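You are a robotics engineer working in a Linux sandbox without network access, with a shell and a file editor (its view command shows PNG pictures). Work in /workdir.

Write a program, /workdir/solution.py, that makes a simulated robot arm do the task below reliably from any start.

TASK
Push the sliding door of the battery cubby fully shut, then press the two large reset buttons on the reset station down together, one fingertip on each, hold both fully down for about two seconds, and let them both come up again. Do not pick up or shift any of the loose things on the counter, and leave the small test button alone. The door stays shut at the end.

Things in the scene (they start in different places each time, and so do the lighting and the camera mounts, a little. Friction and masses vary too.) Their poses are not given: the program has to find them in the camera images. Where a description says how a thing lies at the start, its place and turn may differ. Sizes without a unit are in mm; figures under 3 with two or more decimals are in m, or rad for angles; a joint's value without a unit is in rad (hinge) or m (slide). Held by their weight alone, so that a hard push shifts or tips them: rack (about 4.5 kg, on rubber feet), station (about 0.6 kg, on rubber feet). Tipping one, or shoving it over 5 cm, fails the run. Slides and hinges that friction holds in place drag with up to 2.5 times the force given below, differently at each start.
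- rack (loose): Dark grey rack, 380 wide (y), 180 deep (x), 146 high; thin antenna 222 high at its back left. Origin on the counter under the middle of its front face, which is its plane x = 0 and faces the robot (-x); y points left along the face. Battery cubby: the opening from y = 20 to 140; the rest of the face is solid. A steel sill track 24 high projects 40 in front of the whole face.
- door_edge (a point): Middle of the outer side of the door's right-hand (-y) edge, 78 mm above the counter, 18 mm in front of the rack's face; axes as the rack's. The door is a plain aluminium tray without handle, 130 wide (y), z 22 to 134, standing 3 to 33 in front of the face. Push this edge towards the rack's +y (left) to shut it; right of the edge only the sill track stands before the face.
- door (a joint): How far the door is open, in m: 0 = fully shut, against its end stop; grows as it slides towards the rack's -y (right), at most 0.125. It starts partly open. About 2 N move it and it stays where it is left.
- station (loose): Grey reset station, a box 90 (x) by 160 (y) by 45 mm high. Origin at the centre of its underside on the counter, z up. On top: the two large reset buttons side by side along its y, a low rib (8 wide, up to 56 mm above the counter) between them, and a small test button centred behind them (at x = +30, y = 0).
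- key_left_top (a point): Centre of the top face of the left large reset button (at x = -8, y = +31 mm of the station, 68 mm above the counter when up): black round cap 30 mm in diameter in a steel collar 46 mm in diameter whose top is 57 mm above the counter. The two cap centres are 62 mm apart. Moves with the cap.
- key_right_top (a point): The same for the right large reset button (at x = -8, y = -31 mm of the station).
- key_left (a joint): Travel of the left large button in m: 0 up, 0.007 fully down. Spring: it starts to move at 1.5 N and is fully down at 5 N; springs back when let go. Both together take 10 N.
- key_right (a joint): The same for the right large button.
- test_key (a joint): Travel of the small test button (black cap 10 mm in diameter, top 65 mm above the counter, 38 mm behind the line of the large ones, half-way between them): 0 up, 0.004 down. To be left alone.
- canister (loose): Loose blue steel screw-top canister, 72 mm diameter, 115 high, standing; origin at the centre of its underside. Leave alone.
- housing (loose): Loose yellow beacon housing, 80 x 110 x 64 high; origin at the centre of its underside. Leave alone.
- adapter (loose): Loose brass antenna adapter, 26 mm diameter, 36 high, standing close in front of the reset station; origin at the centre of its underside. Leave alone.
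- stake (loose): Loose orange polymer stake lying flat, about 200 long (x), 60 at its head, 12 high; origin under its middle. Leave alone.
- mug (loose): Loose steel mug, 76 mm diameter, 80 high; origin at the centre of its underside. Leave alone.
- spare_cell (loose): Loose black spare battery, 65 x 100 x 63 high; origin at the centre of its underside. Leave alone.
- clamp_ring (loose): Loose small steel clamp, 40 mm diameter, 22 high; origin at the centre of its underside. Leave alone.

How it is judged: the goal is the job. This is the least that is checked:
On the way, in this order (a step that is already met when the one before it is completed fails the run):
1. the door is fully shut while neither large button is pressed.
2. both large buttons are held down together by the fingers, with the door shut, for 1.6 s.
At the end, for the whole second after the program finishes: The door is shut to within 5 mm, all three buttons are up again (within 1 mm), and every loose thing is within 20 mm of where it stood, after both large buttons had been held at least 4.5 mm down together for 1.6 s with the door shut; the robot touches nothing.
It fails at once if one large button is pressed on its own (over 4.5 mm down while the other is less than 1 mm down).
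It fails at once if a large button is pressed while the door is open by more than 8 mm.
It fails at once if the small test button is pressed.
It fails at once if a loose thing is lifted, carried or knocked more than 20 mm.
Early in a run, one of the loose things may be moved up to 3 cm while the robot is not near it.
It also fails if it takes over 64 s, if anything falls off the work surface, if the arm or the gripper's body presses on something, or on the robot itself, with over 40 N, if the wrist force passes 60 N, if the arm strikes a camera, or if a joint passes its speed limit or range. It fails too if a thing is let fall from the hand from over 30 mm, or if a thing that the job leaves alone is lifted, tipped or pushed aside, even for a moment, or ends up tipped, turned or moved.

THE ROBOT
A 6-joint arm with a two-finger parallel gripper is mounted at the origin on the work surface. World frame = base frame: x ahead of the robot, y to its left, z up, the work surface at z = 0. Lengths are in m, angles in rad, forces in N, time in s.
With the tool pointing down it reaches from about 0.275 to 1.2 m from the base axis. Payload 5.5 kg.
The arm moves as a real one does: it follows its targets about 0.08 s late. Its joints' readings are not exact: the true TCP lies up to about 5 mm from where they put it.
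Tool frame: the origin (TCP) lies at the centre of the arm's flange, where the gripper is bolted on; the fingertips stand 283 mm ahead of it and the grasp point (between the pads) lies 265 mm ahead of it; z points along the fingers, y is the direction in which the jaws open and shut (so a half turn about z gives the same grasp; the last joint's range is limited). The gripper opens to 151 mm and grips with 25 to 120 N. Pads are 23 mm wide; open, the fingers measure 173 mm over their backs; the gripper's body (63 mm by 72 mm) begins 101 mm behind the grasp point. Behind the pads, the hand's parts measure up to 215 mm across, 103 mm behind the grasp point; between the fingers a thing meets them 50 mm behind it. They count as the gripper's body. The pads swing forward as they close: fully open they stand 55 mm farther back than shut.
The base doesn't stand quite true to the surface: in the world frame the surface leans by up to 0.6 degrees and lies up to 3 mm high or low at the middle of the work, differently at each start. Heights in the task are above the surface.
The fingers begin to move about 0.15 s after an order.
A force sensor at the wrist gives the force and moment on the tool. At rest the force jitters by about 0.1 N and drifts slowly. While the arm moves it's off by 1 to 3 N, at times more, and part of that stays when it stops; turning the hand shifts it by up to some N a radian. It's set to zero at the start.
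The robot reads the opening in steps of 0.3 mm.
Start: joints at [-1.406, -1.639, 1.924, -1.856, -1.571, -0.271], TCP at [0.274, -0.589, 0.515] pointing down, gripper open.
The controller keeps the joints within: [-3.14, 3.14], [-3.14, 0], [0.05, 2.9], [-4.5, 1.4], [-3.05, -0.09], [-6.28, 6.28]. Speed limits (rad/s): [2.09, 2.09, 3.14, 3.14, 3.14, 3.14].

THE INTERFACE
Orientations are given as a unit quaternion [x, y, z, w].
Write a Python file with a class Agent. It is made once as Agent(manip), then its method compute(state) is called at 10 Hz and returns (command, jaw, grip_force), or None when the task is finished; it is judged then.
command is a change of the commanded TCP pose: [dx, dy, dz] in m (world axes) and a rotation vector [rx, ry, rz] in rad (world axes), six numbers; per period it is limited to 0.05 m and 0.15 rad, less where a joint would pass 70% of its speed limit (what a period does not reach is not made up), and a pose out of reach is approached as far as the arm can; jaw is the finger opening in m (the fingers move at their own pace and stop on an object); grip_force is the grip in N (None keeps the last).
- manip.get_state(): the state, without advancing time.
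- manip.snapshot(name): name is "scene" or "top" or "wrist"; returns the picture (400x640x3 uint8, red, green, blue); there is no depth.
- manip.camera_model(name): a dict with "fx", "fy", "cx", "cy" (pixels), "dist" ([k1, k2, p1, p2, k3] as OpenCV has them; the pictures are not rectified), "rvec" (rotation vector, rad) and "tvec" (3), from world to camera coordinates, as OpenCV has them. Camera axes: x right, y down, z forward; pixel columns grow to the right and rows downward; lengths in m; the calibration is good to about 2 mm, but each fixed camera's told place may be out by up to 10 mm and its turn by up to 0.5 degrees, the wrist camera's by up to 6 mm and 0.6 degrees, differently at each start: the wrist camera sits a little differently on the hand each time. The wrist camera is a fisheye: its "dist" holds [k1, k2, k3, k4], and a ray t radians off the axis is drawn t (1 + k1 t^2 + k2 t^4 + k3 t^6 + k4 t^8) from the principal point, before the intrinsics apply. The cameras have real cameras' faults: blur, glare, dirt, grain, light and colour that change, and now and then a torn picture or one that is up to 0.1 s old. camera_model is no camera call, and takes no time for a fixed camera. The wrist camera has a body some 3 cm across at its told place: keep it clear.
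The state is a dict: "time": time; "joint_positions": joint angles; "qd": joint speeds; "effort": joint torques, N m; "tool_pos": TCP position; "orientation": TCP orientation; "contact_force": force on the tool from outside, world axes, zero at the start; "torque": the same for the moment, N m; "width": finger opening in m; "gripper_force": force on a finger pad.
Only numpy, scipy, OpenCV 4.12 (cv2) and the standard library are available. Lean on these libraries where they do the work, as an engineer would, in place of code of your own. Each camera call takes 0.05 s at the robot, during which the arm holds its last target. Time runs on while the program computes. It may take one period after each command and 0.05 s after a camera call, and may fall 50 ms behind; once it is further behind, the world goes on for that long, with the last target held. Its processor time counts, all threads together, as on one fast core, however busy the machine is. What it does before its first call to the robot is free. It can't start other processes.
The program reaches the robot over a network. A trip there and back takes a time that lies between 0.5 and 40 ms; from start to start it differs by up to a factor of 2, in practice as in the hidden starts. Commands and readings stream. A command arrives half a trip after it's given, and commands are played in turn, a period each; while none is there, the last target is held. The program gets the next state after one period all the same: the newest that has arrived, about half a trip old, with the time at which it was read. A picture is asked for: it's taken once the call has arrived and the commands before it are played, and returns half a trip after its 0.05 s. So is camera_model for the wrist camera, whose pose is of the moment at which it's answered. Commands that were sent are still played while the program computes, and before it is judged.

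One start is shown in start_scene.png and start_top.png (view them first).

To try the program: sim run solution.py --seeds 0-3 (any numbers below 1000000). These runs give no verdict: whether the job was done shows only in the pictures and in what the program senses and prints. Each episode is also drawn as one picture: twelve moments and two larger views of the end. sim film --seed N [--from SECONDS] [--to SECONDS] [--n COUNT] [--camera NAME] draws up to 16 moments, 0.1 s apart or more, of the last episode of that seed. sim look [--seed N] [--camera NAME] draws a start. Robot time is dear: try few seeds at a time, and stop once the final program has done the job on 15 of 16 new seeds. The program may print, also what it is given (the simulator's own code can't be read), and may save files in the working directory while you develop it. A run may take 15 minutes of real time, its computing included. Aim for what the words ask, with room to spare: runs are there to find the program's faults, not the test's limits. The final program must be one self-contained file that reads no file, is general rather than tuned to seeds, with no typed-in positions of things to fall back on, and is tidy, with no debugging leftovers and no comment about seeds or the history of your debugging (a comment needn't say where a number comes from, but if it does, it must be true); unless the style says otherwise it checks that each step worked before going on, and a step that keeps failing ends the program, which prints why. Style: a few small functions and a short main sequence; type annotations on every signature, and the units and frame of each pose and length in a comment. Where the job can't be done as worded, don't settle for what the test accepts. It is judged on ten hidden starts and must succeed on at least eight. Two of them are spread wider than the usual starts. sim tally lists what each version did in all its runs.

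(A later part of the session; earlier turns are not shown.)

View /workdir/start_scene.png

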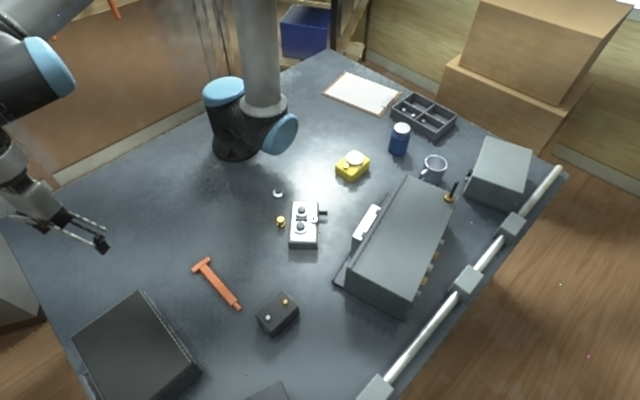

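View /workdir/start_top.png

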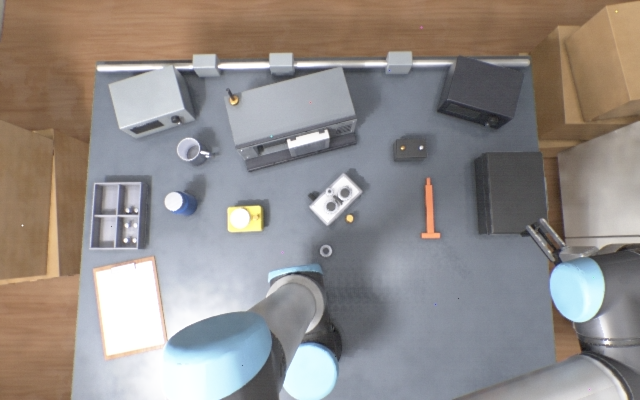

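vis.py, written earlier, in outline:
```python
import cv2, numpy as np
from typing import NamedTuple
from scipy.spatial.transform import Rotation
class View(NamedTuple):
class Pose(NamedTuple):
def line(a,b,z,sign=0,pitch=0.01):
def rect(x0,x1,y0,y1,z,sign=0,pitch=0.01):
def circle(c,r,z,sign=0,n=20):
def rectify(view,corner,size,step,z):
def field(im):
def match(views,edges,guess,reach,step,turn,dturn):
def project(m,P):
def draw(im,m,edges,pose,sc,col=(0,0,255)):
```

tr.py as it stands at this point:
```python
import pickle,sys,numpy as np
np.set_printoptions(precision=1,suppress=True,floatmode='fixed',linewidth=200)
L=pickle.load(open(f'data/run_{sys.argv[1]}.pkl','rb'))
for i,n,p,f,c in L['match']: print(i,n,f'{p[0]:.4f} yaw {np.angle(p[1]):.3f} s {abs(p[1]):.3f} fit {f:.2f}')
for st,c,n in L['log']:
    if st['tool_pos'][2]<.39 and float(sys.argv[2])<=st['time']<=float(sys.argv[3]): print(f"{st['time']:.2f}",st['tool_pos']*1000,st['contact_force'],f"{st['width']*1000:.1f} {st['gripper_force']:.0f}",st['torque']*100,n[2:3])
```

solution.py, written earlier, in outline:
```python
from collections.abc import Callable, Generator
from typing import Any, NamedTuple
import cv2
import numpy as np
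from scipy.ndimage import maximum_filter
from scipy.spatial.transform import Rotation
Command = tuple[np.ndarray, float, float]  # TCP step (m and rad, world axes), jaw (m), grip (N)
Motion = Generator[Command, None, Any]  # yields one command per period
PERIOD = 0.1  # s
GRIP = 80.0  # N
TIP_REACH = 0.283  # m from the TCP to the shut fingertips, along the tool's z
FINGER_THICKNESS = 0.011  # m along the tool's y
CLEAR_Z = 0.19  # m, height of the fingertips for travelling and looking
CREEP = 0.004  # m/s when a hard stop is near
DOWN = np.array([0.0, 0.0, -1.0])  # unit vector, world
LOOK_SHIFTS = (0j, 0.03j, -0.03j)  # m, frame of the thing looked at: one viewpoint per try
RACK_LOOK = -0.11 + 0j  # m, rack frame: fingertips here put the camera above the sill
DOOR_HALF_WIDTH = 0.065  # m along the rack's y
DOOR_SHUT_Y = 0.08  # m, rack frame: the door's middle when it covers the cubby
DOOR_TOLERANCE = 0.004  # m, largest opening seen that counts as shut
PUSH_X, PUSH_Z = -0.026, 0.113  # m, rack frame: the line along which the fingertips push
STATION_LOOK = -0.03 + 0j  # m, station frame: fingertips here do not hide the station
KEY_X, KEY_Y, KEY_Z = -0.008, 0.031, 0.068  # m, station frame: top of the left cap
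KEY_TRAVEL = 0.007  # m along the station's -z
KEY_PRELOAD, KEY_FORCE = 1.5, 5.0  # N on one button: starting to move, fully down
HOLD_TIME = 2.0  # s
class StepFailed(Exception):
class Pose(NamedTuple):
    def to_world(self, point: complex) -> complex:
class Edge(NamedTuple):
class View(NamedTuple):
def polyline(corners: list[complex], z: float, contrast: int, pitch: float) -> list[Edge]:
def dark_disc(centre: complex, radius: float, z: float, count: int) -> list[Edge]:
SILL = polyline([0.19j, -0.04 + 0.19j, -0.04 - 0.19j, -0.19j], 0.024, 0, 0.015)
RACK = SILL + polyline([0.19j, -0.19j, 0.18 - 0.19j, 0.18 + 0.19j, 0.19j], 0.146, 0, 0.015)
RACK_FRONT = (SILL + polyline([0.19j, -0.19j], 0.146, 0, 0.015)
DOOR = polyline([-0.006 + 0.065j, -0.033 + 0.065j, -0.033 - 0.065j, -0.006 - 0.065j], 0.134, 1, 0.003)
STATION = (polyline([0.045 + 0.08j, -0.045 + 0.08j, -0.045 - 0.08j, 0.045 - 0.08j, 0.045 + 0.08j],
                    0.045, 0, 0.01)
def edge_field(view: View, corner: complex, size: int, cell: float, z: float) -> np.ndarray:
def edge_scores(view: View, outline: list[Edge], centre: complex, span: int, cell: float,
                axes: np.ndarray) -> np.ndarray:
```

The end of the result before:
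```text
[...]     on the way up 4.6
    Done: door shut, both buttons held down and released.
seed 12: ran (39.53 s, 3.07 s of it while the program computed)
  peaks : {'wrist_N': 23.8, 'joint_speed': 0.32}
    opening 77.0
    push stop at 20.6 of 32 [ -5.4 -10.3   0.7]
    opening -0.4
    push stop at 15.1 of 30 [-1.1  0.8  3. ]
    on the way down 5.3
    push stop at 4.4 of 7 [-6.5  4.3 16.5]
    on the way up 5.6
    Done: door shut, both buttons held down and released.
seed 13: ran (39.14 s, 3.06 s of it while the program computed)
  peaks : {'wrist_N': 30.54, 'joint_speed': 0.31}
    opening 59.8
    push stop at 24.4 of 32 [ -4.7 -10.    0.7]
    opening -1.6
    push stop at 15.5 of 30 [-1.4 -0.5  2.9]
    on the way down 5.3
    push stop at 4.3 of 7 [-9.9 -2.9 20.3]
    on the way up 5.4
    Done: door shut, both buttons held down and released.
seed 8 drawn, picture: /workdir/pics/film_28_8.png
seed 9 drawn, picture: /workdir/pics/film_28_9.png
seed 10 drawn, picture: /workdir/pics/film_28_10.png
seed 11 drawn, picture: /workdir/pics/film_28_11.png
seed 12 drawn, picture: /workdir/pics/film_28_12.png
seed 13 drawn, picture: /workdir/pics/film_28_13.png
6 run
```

```bash
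cd /workdir; cat > chk.py <<'E'
import sys,pickle,cv2,numpy as np, solution as S
from vis import draw
out=[]
for s in range(int(sys.argv[1]),int(sys.argv[2])+1):
    L=pickle.load(open(f'data/run_{s}.pkl','rb'))
    M=[m for m in L['match'] if m[4]!=.0025]
    rk=[m[2] for m in M if m[1]=='RACK_FRONT']; st=[m[2] for m in M if m[1]=='STATION']
    fz=np.array([[a['time'],a['contact_force'][2]] for a,_,_ in L['log'] if a['tool_pos'][2]<.37]); t=fz[fz[:,1]-fz[8,1]>10.5,0]
    print(s,' '.join(f'{m[1][:6]}:{m[3]:.2f}' for m in M),f'| coarse err {abs(rk[0][0]-M[0][2][0])*1e3:.0f} {abs(st[0][0]-st[-1][0])*1e3:.0f} rack moved {abs(rk[0][0]-rk[-1][0])*1e3:.1f}mm {np.degrees(np.angle(rk[0][1]/rk[-1][1])):.1f}deg scale {abs(rk[0][1]):.3f} stn {st[-1][0]:.2f} {np.angle(st[-1][1]):.2f} held {np.ptp(t):.1f}')
    i=[m[0] for m in M if m[1]=='DOOR'][-1]; _,_,im,mod=L['views'][i]
    im=cv2.cvtColor(im.astype('u1'),cv2.COLOR_GRAY2BGR)
    for m in M:
        if m[0]==i: draw(im,mod,getattr(S,m[1]),S.Pose(*m[2]),1,(0,0,255) if m[1]=='DOOR' else (0,200,0))
    p=cv2.resize(L['press'][150:250,270:420,::-1],None,fx=3,fy=3,interpolation=cv2.INTER_CUBIC)
    out.append(np.vstack([im[20:170,120:570],p]))
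while len(out)%4: out.append(out[0]*0)
cv2.imwrite('m.png',np.vstack([np.hstack(out[i:i+4]) for i in range(0,len(out),4)]))
E
python3 chk.py 8 13
```

View /workdir/m.png

```text
8 RACK:0.42 STATIO:0.45 RACK_F:0.64 DOOR:0.81 RACK_F:0.63 DOOR:0.81 STATIO:0.64 | coarse err 5 13 rack moved 0.7mm 0.1deg scale 0.988 stn 0.41+0.18j -0.40 held 2.1
Traceback (most recent call last):
  File "/workdir/chk.py", line 13, in <module>
    if m[0]==i: draw(im,mod,getattr(S,m[1]),S.Pose(*m[2]),1,(0,0,255) if m[1]=='DOOR' else (0,200,0))
                ~~~~^^^^^^^^^^^^^^^^^^^^^^^^^^^^^^^^^^^^^^^^^^^^^^^^^^^^^^^^^^^^^^^^^^^^^^^^^^^^^^^^^
  File "/workdir/vis.py", line 54, in draw
    P=[[(w:=pose.xy+p*np.exp(1j*pose.yaw)).real,w.imag,z] for p,_,z,_ in edges]
            ^^^^^^^
AttributeError: 'Pose' object has no attribute 'xy'
```

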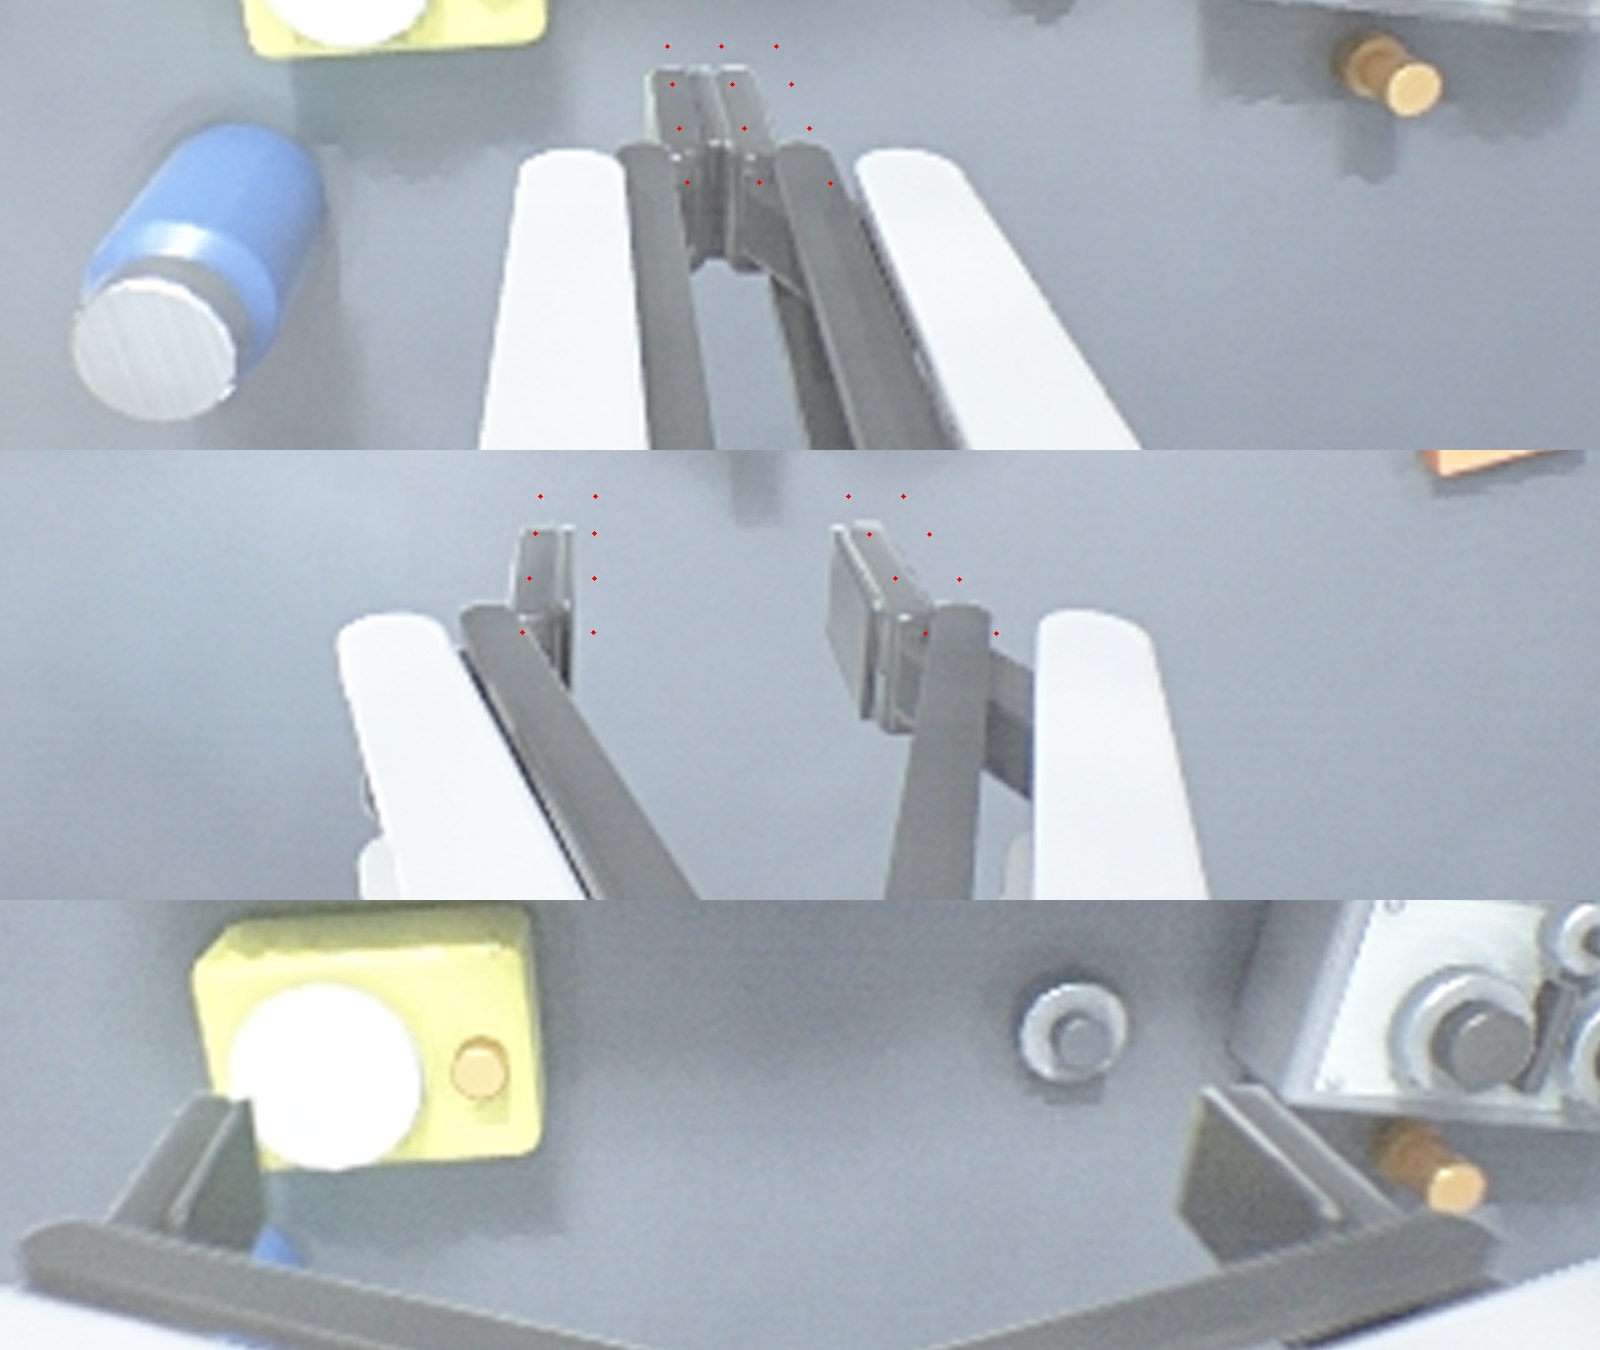

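```bash
cd /workdir; sed -i 's/pose.xy+p\*np.exp(1j\*pose.yaw)/pose.to_world(p)/' vis.py; python3 chk.py 8 13
```

View /workdir/m.png

```text
8 RACK:0.42 STATIO:0.45 RACK_F:0.64 DOOR:0.81 RACK_F:0.63 DOOR:0.81 STATIO:0.64 | coarse err 5 13 rack moved 0.7mm 0.1deg scale 0.988 stn 0.41+0.18j -0.40 held 2.1
9 RACK:0.45 STATIO:0.55 RACK_F:0.50 DOOR:0.84 RACK_F:0.52 DOOR:0.80 STATIO:0.68 | coarse err 14 14 rack moved 1.1mm -1.0deg scale 0.990 stn 0.39-0.30j -0.44 held 2.1
10 RACK:0.44 STATIO:0.48 RACK_F:0.60 DOOR:0.81 RACK_F:0.56 DOOR:0.80 STATIO:0.59 | coarse err 2 1 rack moved 1.0mm 0.4deg scale 0.981 stn 0.41+0.21j -0.04 held 2.2
11 RACK:0.43 STATIO:0.44 RACK_F:0.60 DOOR:0.82 RACK_F:0.58 DOOR:0.81 STATIO:0.63 | coarse err 4 9 rack moved 2.1mm -1.1deg scale 0.979 stn 0.46+0.21j 0.12 held 2.1
12 RACK:0.45 STATIO:0.54 RACK_F:0.61 DOOR:0.83 RACK_F:0.61 DOOR:0.82 STATIO:0.59 | coarse err 3 7 rack moved 0.0mm 0.0deg scale 1.007 stn 0.48-0.15j 0.36 held 2.2
13 RACK:0.43 STATIO:0.51 RACK_F:0.57 DOOR:0.81 RACK_F:0.60 DOOR:0.80 STATIO:0.64 | coarse err 10 8 rack moved 2.2mm -0.7deg scale 0.993 stn 0.38+0.24j 0.69 held 2.3
```

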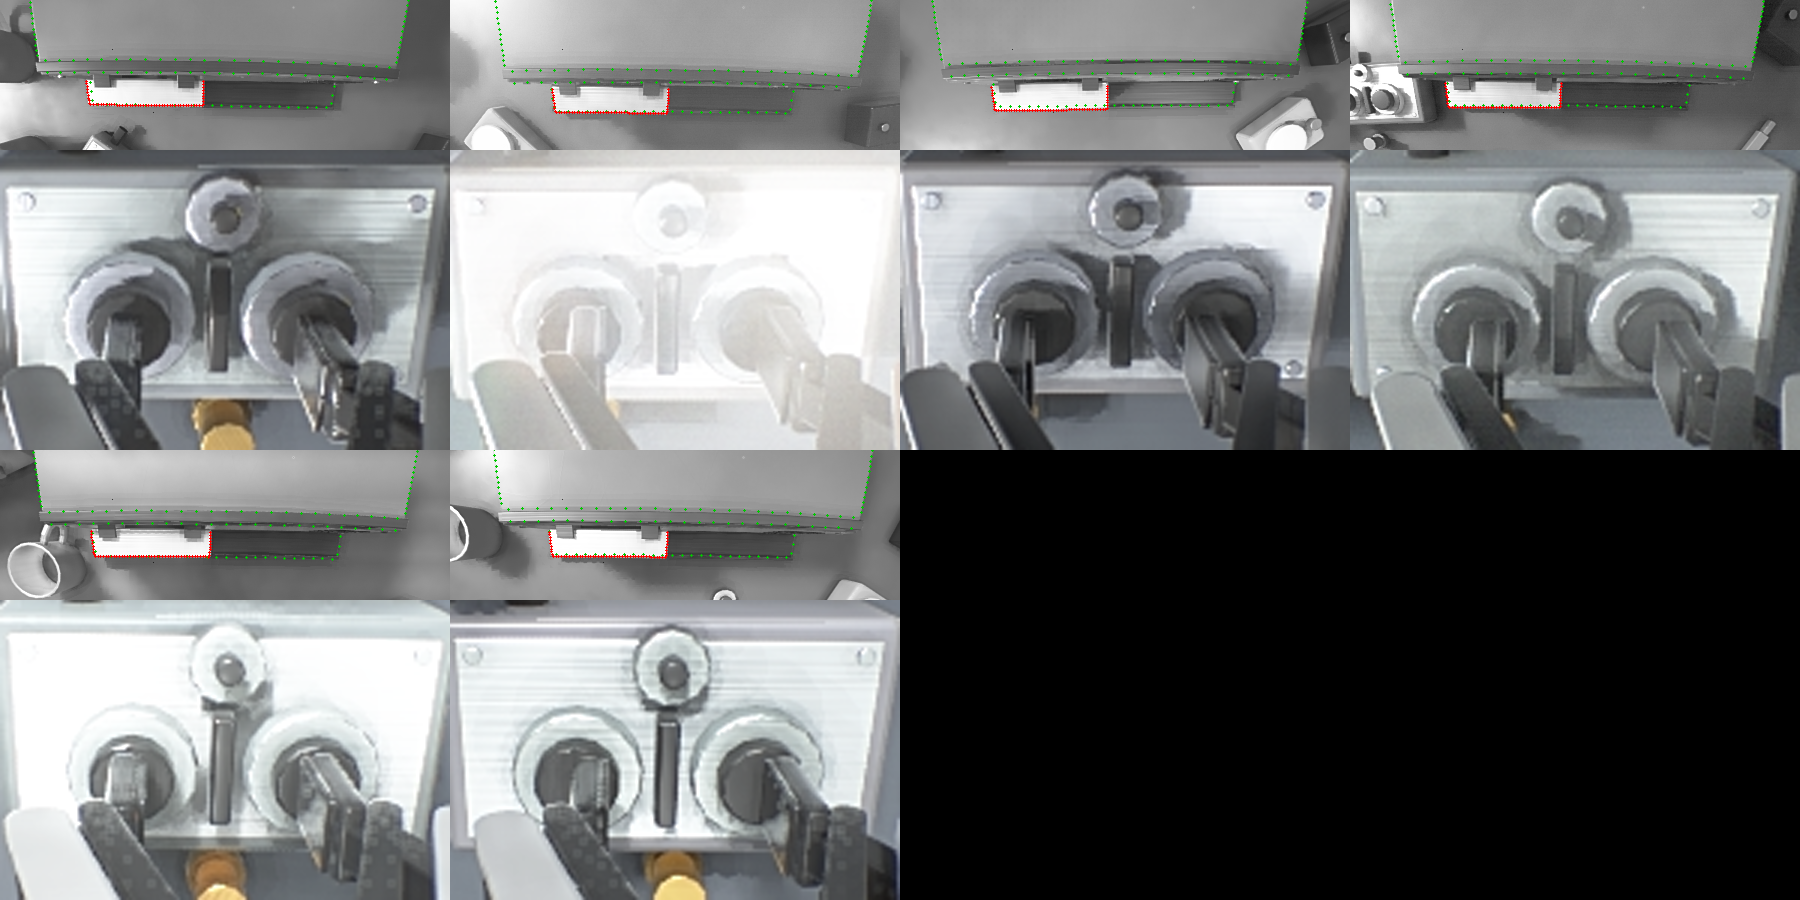

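```bash
cd /workdir; cat > t4.py <<'E'
import pickle,cv2,numpy as np, solution as S
from vis import draw
o=[]
for s in (9,11,13):
    L=pickle.load(open(f'data/run_{s}.pkl','rb')); a,b=[L['views'][i][2].astype('f4') for i in (2,3)]
    im=np.dstack([b,b,a]).astype('u1'); im=cv2.resize(im,None,fx=4,fy=4,interpolation=cv2.INTER_CUBIC)
    for m in L['match']:
        if m[1]=='RACK_FRONT' and m[4]==.001: draw(im,L['views'][m[0]][3],S.RACK_FRONT,S.Pose(*m[2]),4,(0,0,255) if m[0]==2 else (0,255,0))
    o.append(im[100:580,560:2280])
cv2.imwrite('m.png',np.vstack(o))
E
python3 t4.py; python3 tr.py 11 12 21 | awk 'NR<11 || NR%3==0'
```

View /workdir/m.png

```text
1 RACK 0.5080-0.0840j yaw 0.109 s 1.000 fit 0.43
1 STATION 0.4480+0.2080j yaw 0.179 s 1.000 fit 0.44
2 RACK_FRONT 0.5080-0.0890j yaw 0.085 s 0.965 fit 0.51
2 RACK_FRONT 0.5080-0.0880j yaw 0.085 s 0.979 fit 0.60
2 DOOR 0.5050-0.0720j yaw 0.085 s 0.979 fit 0.82
3 RACK_FRONT 0.5080-0.0915j yaw 0.085 s 0.965 fit 0.50
3 RACK_FRONT 0.5100-0.0885j yaw 0.104 s 0.979 fit 0.58
3 DOOR 0.4990-0.0085j yaw 0.104 s 0.979 fit 0.81
4 STATION 0.4555+0.2130j yaw 0.123 s 0.972 fit 0.62
4 STATION 0.4555+0.2120j yaw 0.123 s 0.983 fit 0.63
```

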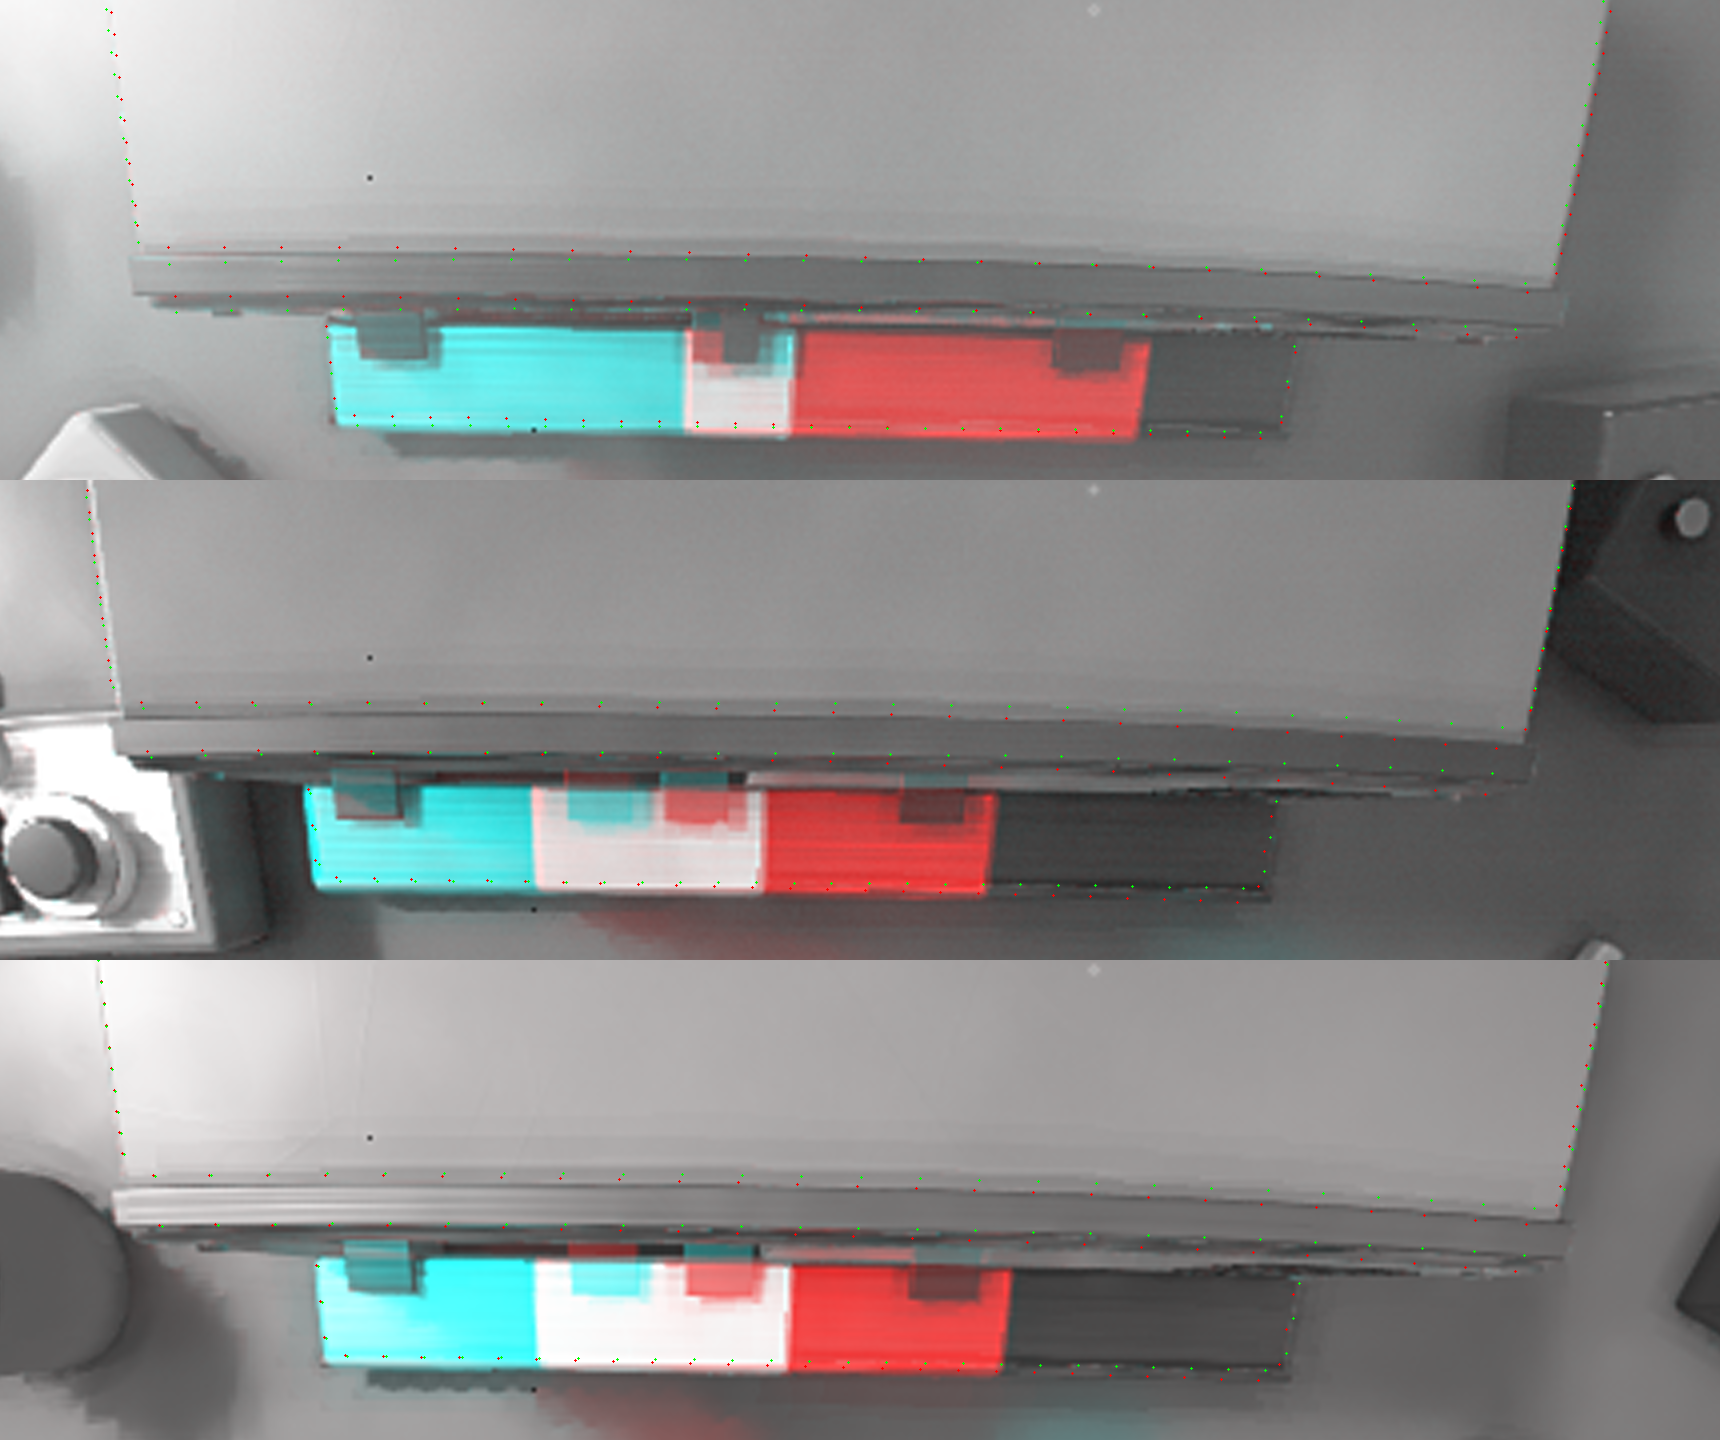

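```bash
cd /workdir; cat > t5.py <<'E'
import pickle,cv2,numpy as np, solution as S
from solution import *
np.set_printoptions(precision=2,suppress=True,linewidth=200)
Ls=[pickle.load(open(f'data/run_{s}.pkl','rb')) for s in (0,1,8,9,10,11,12,13)]
V=lambda L,i:View(L['views'][i][2].astype('f4'),L['views'][i][3])
sides=polyline([0.09 + 0.19j, 0.015 + 0.19j], 0.146, 0, 0.005)+ polyline([0.015 - 0.19j, 0.09 - 0.19j], 0.146, 0, 0.005)
rim=lambda x,c,p=.015:polyline([x+.19j,x-.19j],.146,c,p)
for n,M in dict(old=RACK_FRONT,both9=SILL+sides+rim(0,0)+rim(.009,1),back9=SILL+sides+rim(.009,1,.01)).items():
    S.RACK_FRONT=M; r=[]
    for L in Ls:
        g=Pose(*L['match'][0][2]); (a,_),(b,o)=[find_door(V(L,i),g) for i in (2,3)]
        rk=refine(V(L,3),'',M,g,.2)
        tr=np.angle((b.origin-a.origin)/1j)
        r.append([np.degrees(np.angle(a.axis/b.axis)),np.degrees(np.angle(a.axis)-tr),o*1e3,((b.origin-rk.origin)/rk.axis).real*1e3])
    print(n); print(np.array(r).T)
rng=np.random.default_rng(0)
def fit(v,M,g,turn):
    p,_=match([v],M,g,.07,.0025,turn,.04); return match([v],M,p,.005,.001,.03,.02)
def bad(v): return View(np.clip(cv2.GaussianBlur(v.image,(0,0),1)*.35+185+rng.normal(0,2,v.image.shape),0,255).astype('f4'),v.model)
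for L in Ls:
    st=Pose(*L['match'][-1][2]); rk=Pose(*L['match'][3][2]); d0=Pose(*L['match'][4][2])
    off=lambda P,d:Pose(P.origin+d*np.exp(6.28j*rng.random()),P.axis/abs(P.axis)*np.exp(.1j))
    p,f=fit(bad(V(L,4)),STATION,off(st,.045),np.pi); q,g=fit(bad(V(L,2)),M,off(rk,.045),.2); d,h=match([bad(V(L,2))],DOOR,q,.1,.001)
    print(f'washed: st {abs(p.origin-st.origin)*1e3:.1f} {f:.2f} rack {abs(q.origin-rk.origin)*1e3:.1f} {g:.2f} door {abs(d.origin-d0.origin)*1e3:.1f} {h:.2f} | wrong place st {fit(V(L,4),STATION,off(st,.2),np.pi)[1]:.2f} {fit(V(L,4),STATION,off(st,.11),np.pi)[1]:.2f} rack {fit(V(L,2),M,off(rk,.14),.2)[1]:.2f}',end=' | coarse ')
    for vs in ([bad(V(L,0)),V(L,1)],[V(L,0),bad(V(L,1))],[bad(V(L,0)),bad(V(L,1))]):
        A=Pose(.6+0j,1+0j); a,f=match(vs,RACK,A,.4,.004,.9,0,.008); b,g=match(vs,STATION,A,.55,.004,np.pi/2,0,.008)
        print(f'{abs(a.origin-rk.origin)*1e3:.0f}/{f:.2f} {abs(b.origin-st.origin)*1e3:.0f}/{g:.2f}',end='; ')
    print()
E
python3 t5.py
```

```text
old
[[-0.27 -0.14  0.14 -0.96  0.41 -1.1   0.   -0.68]
 [-0.51  0.39  0.65 -0.41 -0.6  -0.52  0.03  0.29]
 [ 1.02  0.05 -0.85 -1.19  0.2  -2.47 -0.45 -1.64]
 [-3.43  1.2  -0.78  0.56 -4.81 -2.67 -0.04 -2.92]]
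both9
[[-0.41 -0.27  0.   -0.14  0.   -0.27 -0.14  0.27]
 [-1.28 -0.41  0.32  0.   -0.34  0.26  0.3   1.99]
 [ 1.21 -1.34 -1.11 -1.31 -0.4  -2.16 -1.38 -2.26]
 [-9.64 -3.25 -1.76  5.13 -6.35 -1.65 -2.46  4.76]]
back9
[[ 0.27  0.41 -0.55 -0.14  0.27  0.14  0.    0.55]
 [-0.85 -0.66 -0.36 -0.22 -0.92  0.26  0.44  0.35]
 [ 1.18 -0.23 -1.38 -1.88  0.06 -2.05 -1.38 -2.26]
 [-9.45 -9.09 -2.92 -4.4  -8.06 -3.24 -2.46  4.76]]
washed: st 1.3 0.54 rack 4.4 0.54 door 80.4 0.56 | wrong place st 0.20 0.27 rack 0.35 | coarse 7/0.44 4/0.45; 7/0.45 4/0.43; 7/0.43 4/0.42; 
washed: st 0.6 0.62 rack 4.5 0.49 door 0.8 0.77 | wrong place st 0.25 0.39 rack 0.35 | coarse 9/0.41 6/0.46; 9/0.40 6/0.46; 9/0.39 6/0.44; 
washed: st 0.5 0.61 rack 1.1 0.51 door 0.4 0.78 | wrong place st 0.23 0.30 rack 0.36 | coarse 5/0.39 13/0.44; 7/0.38 13/0.43; 9/0.36 13/0.42; 
washed: st 0.4 0.66 rack 3.6 0.39 door 0.1 0.79 | wrong place st 0.25 0.31 rack 0.34 | coarse 14/0.39 14/0.53; 14/0.43 14/0.53; 14/0.37 14/0.51; 
washed: st 0.9 0.56 rack 4.0 0.55 door 1.1 0.75 | wrong place st 0.25 0.28 rack 0.34 | coarse 2/0.43 3/0.47; 6/0.43 3/0.46; 6/0.41 3/0.45; 
washed: st 0.6 0.57 rack 2.4 0.44 door 0.6 0.79 | wrong place st 0.19 0.28 rack 0.20 | coarse 0/0.29 371/0.23; 4/0.41 9/0.42; 4/0.25 371/0.23; 
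washed: st 0.6 0.59 rack 2.0 0.50 door 1.0 0.80 | wrong place st 0.21 0.27 rack 0.36 | coarse 3/0.43 7/0.53; 3/0.43 7/0.53; 3/0.41 7/0.52; 
washed: st 1.0 0.63 rack 2.7 0.39 door 1.0 0.71 | wrong place st 0.25 0.28 rack 0.18 | coarse 11/0.41 9/0.50; 10/0.43 8/0.50; 10/0.40 8/0.48;
```

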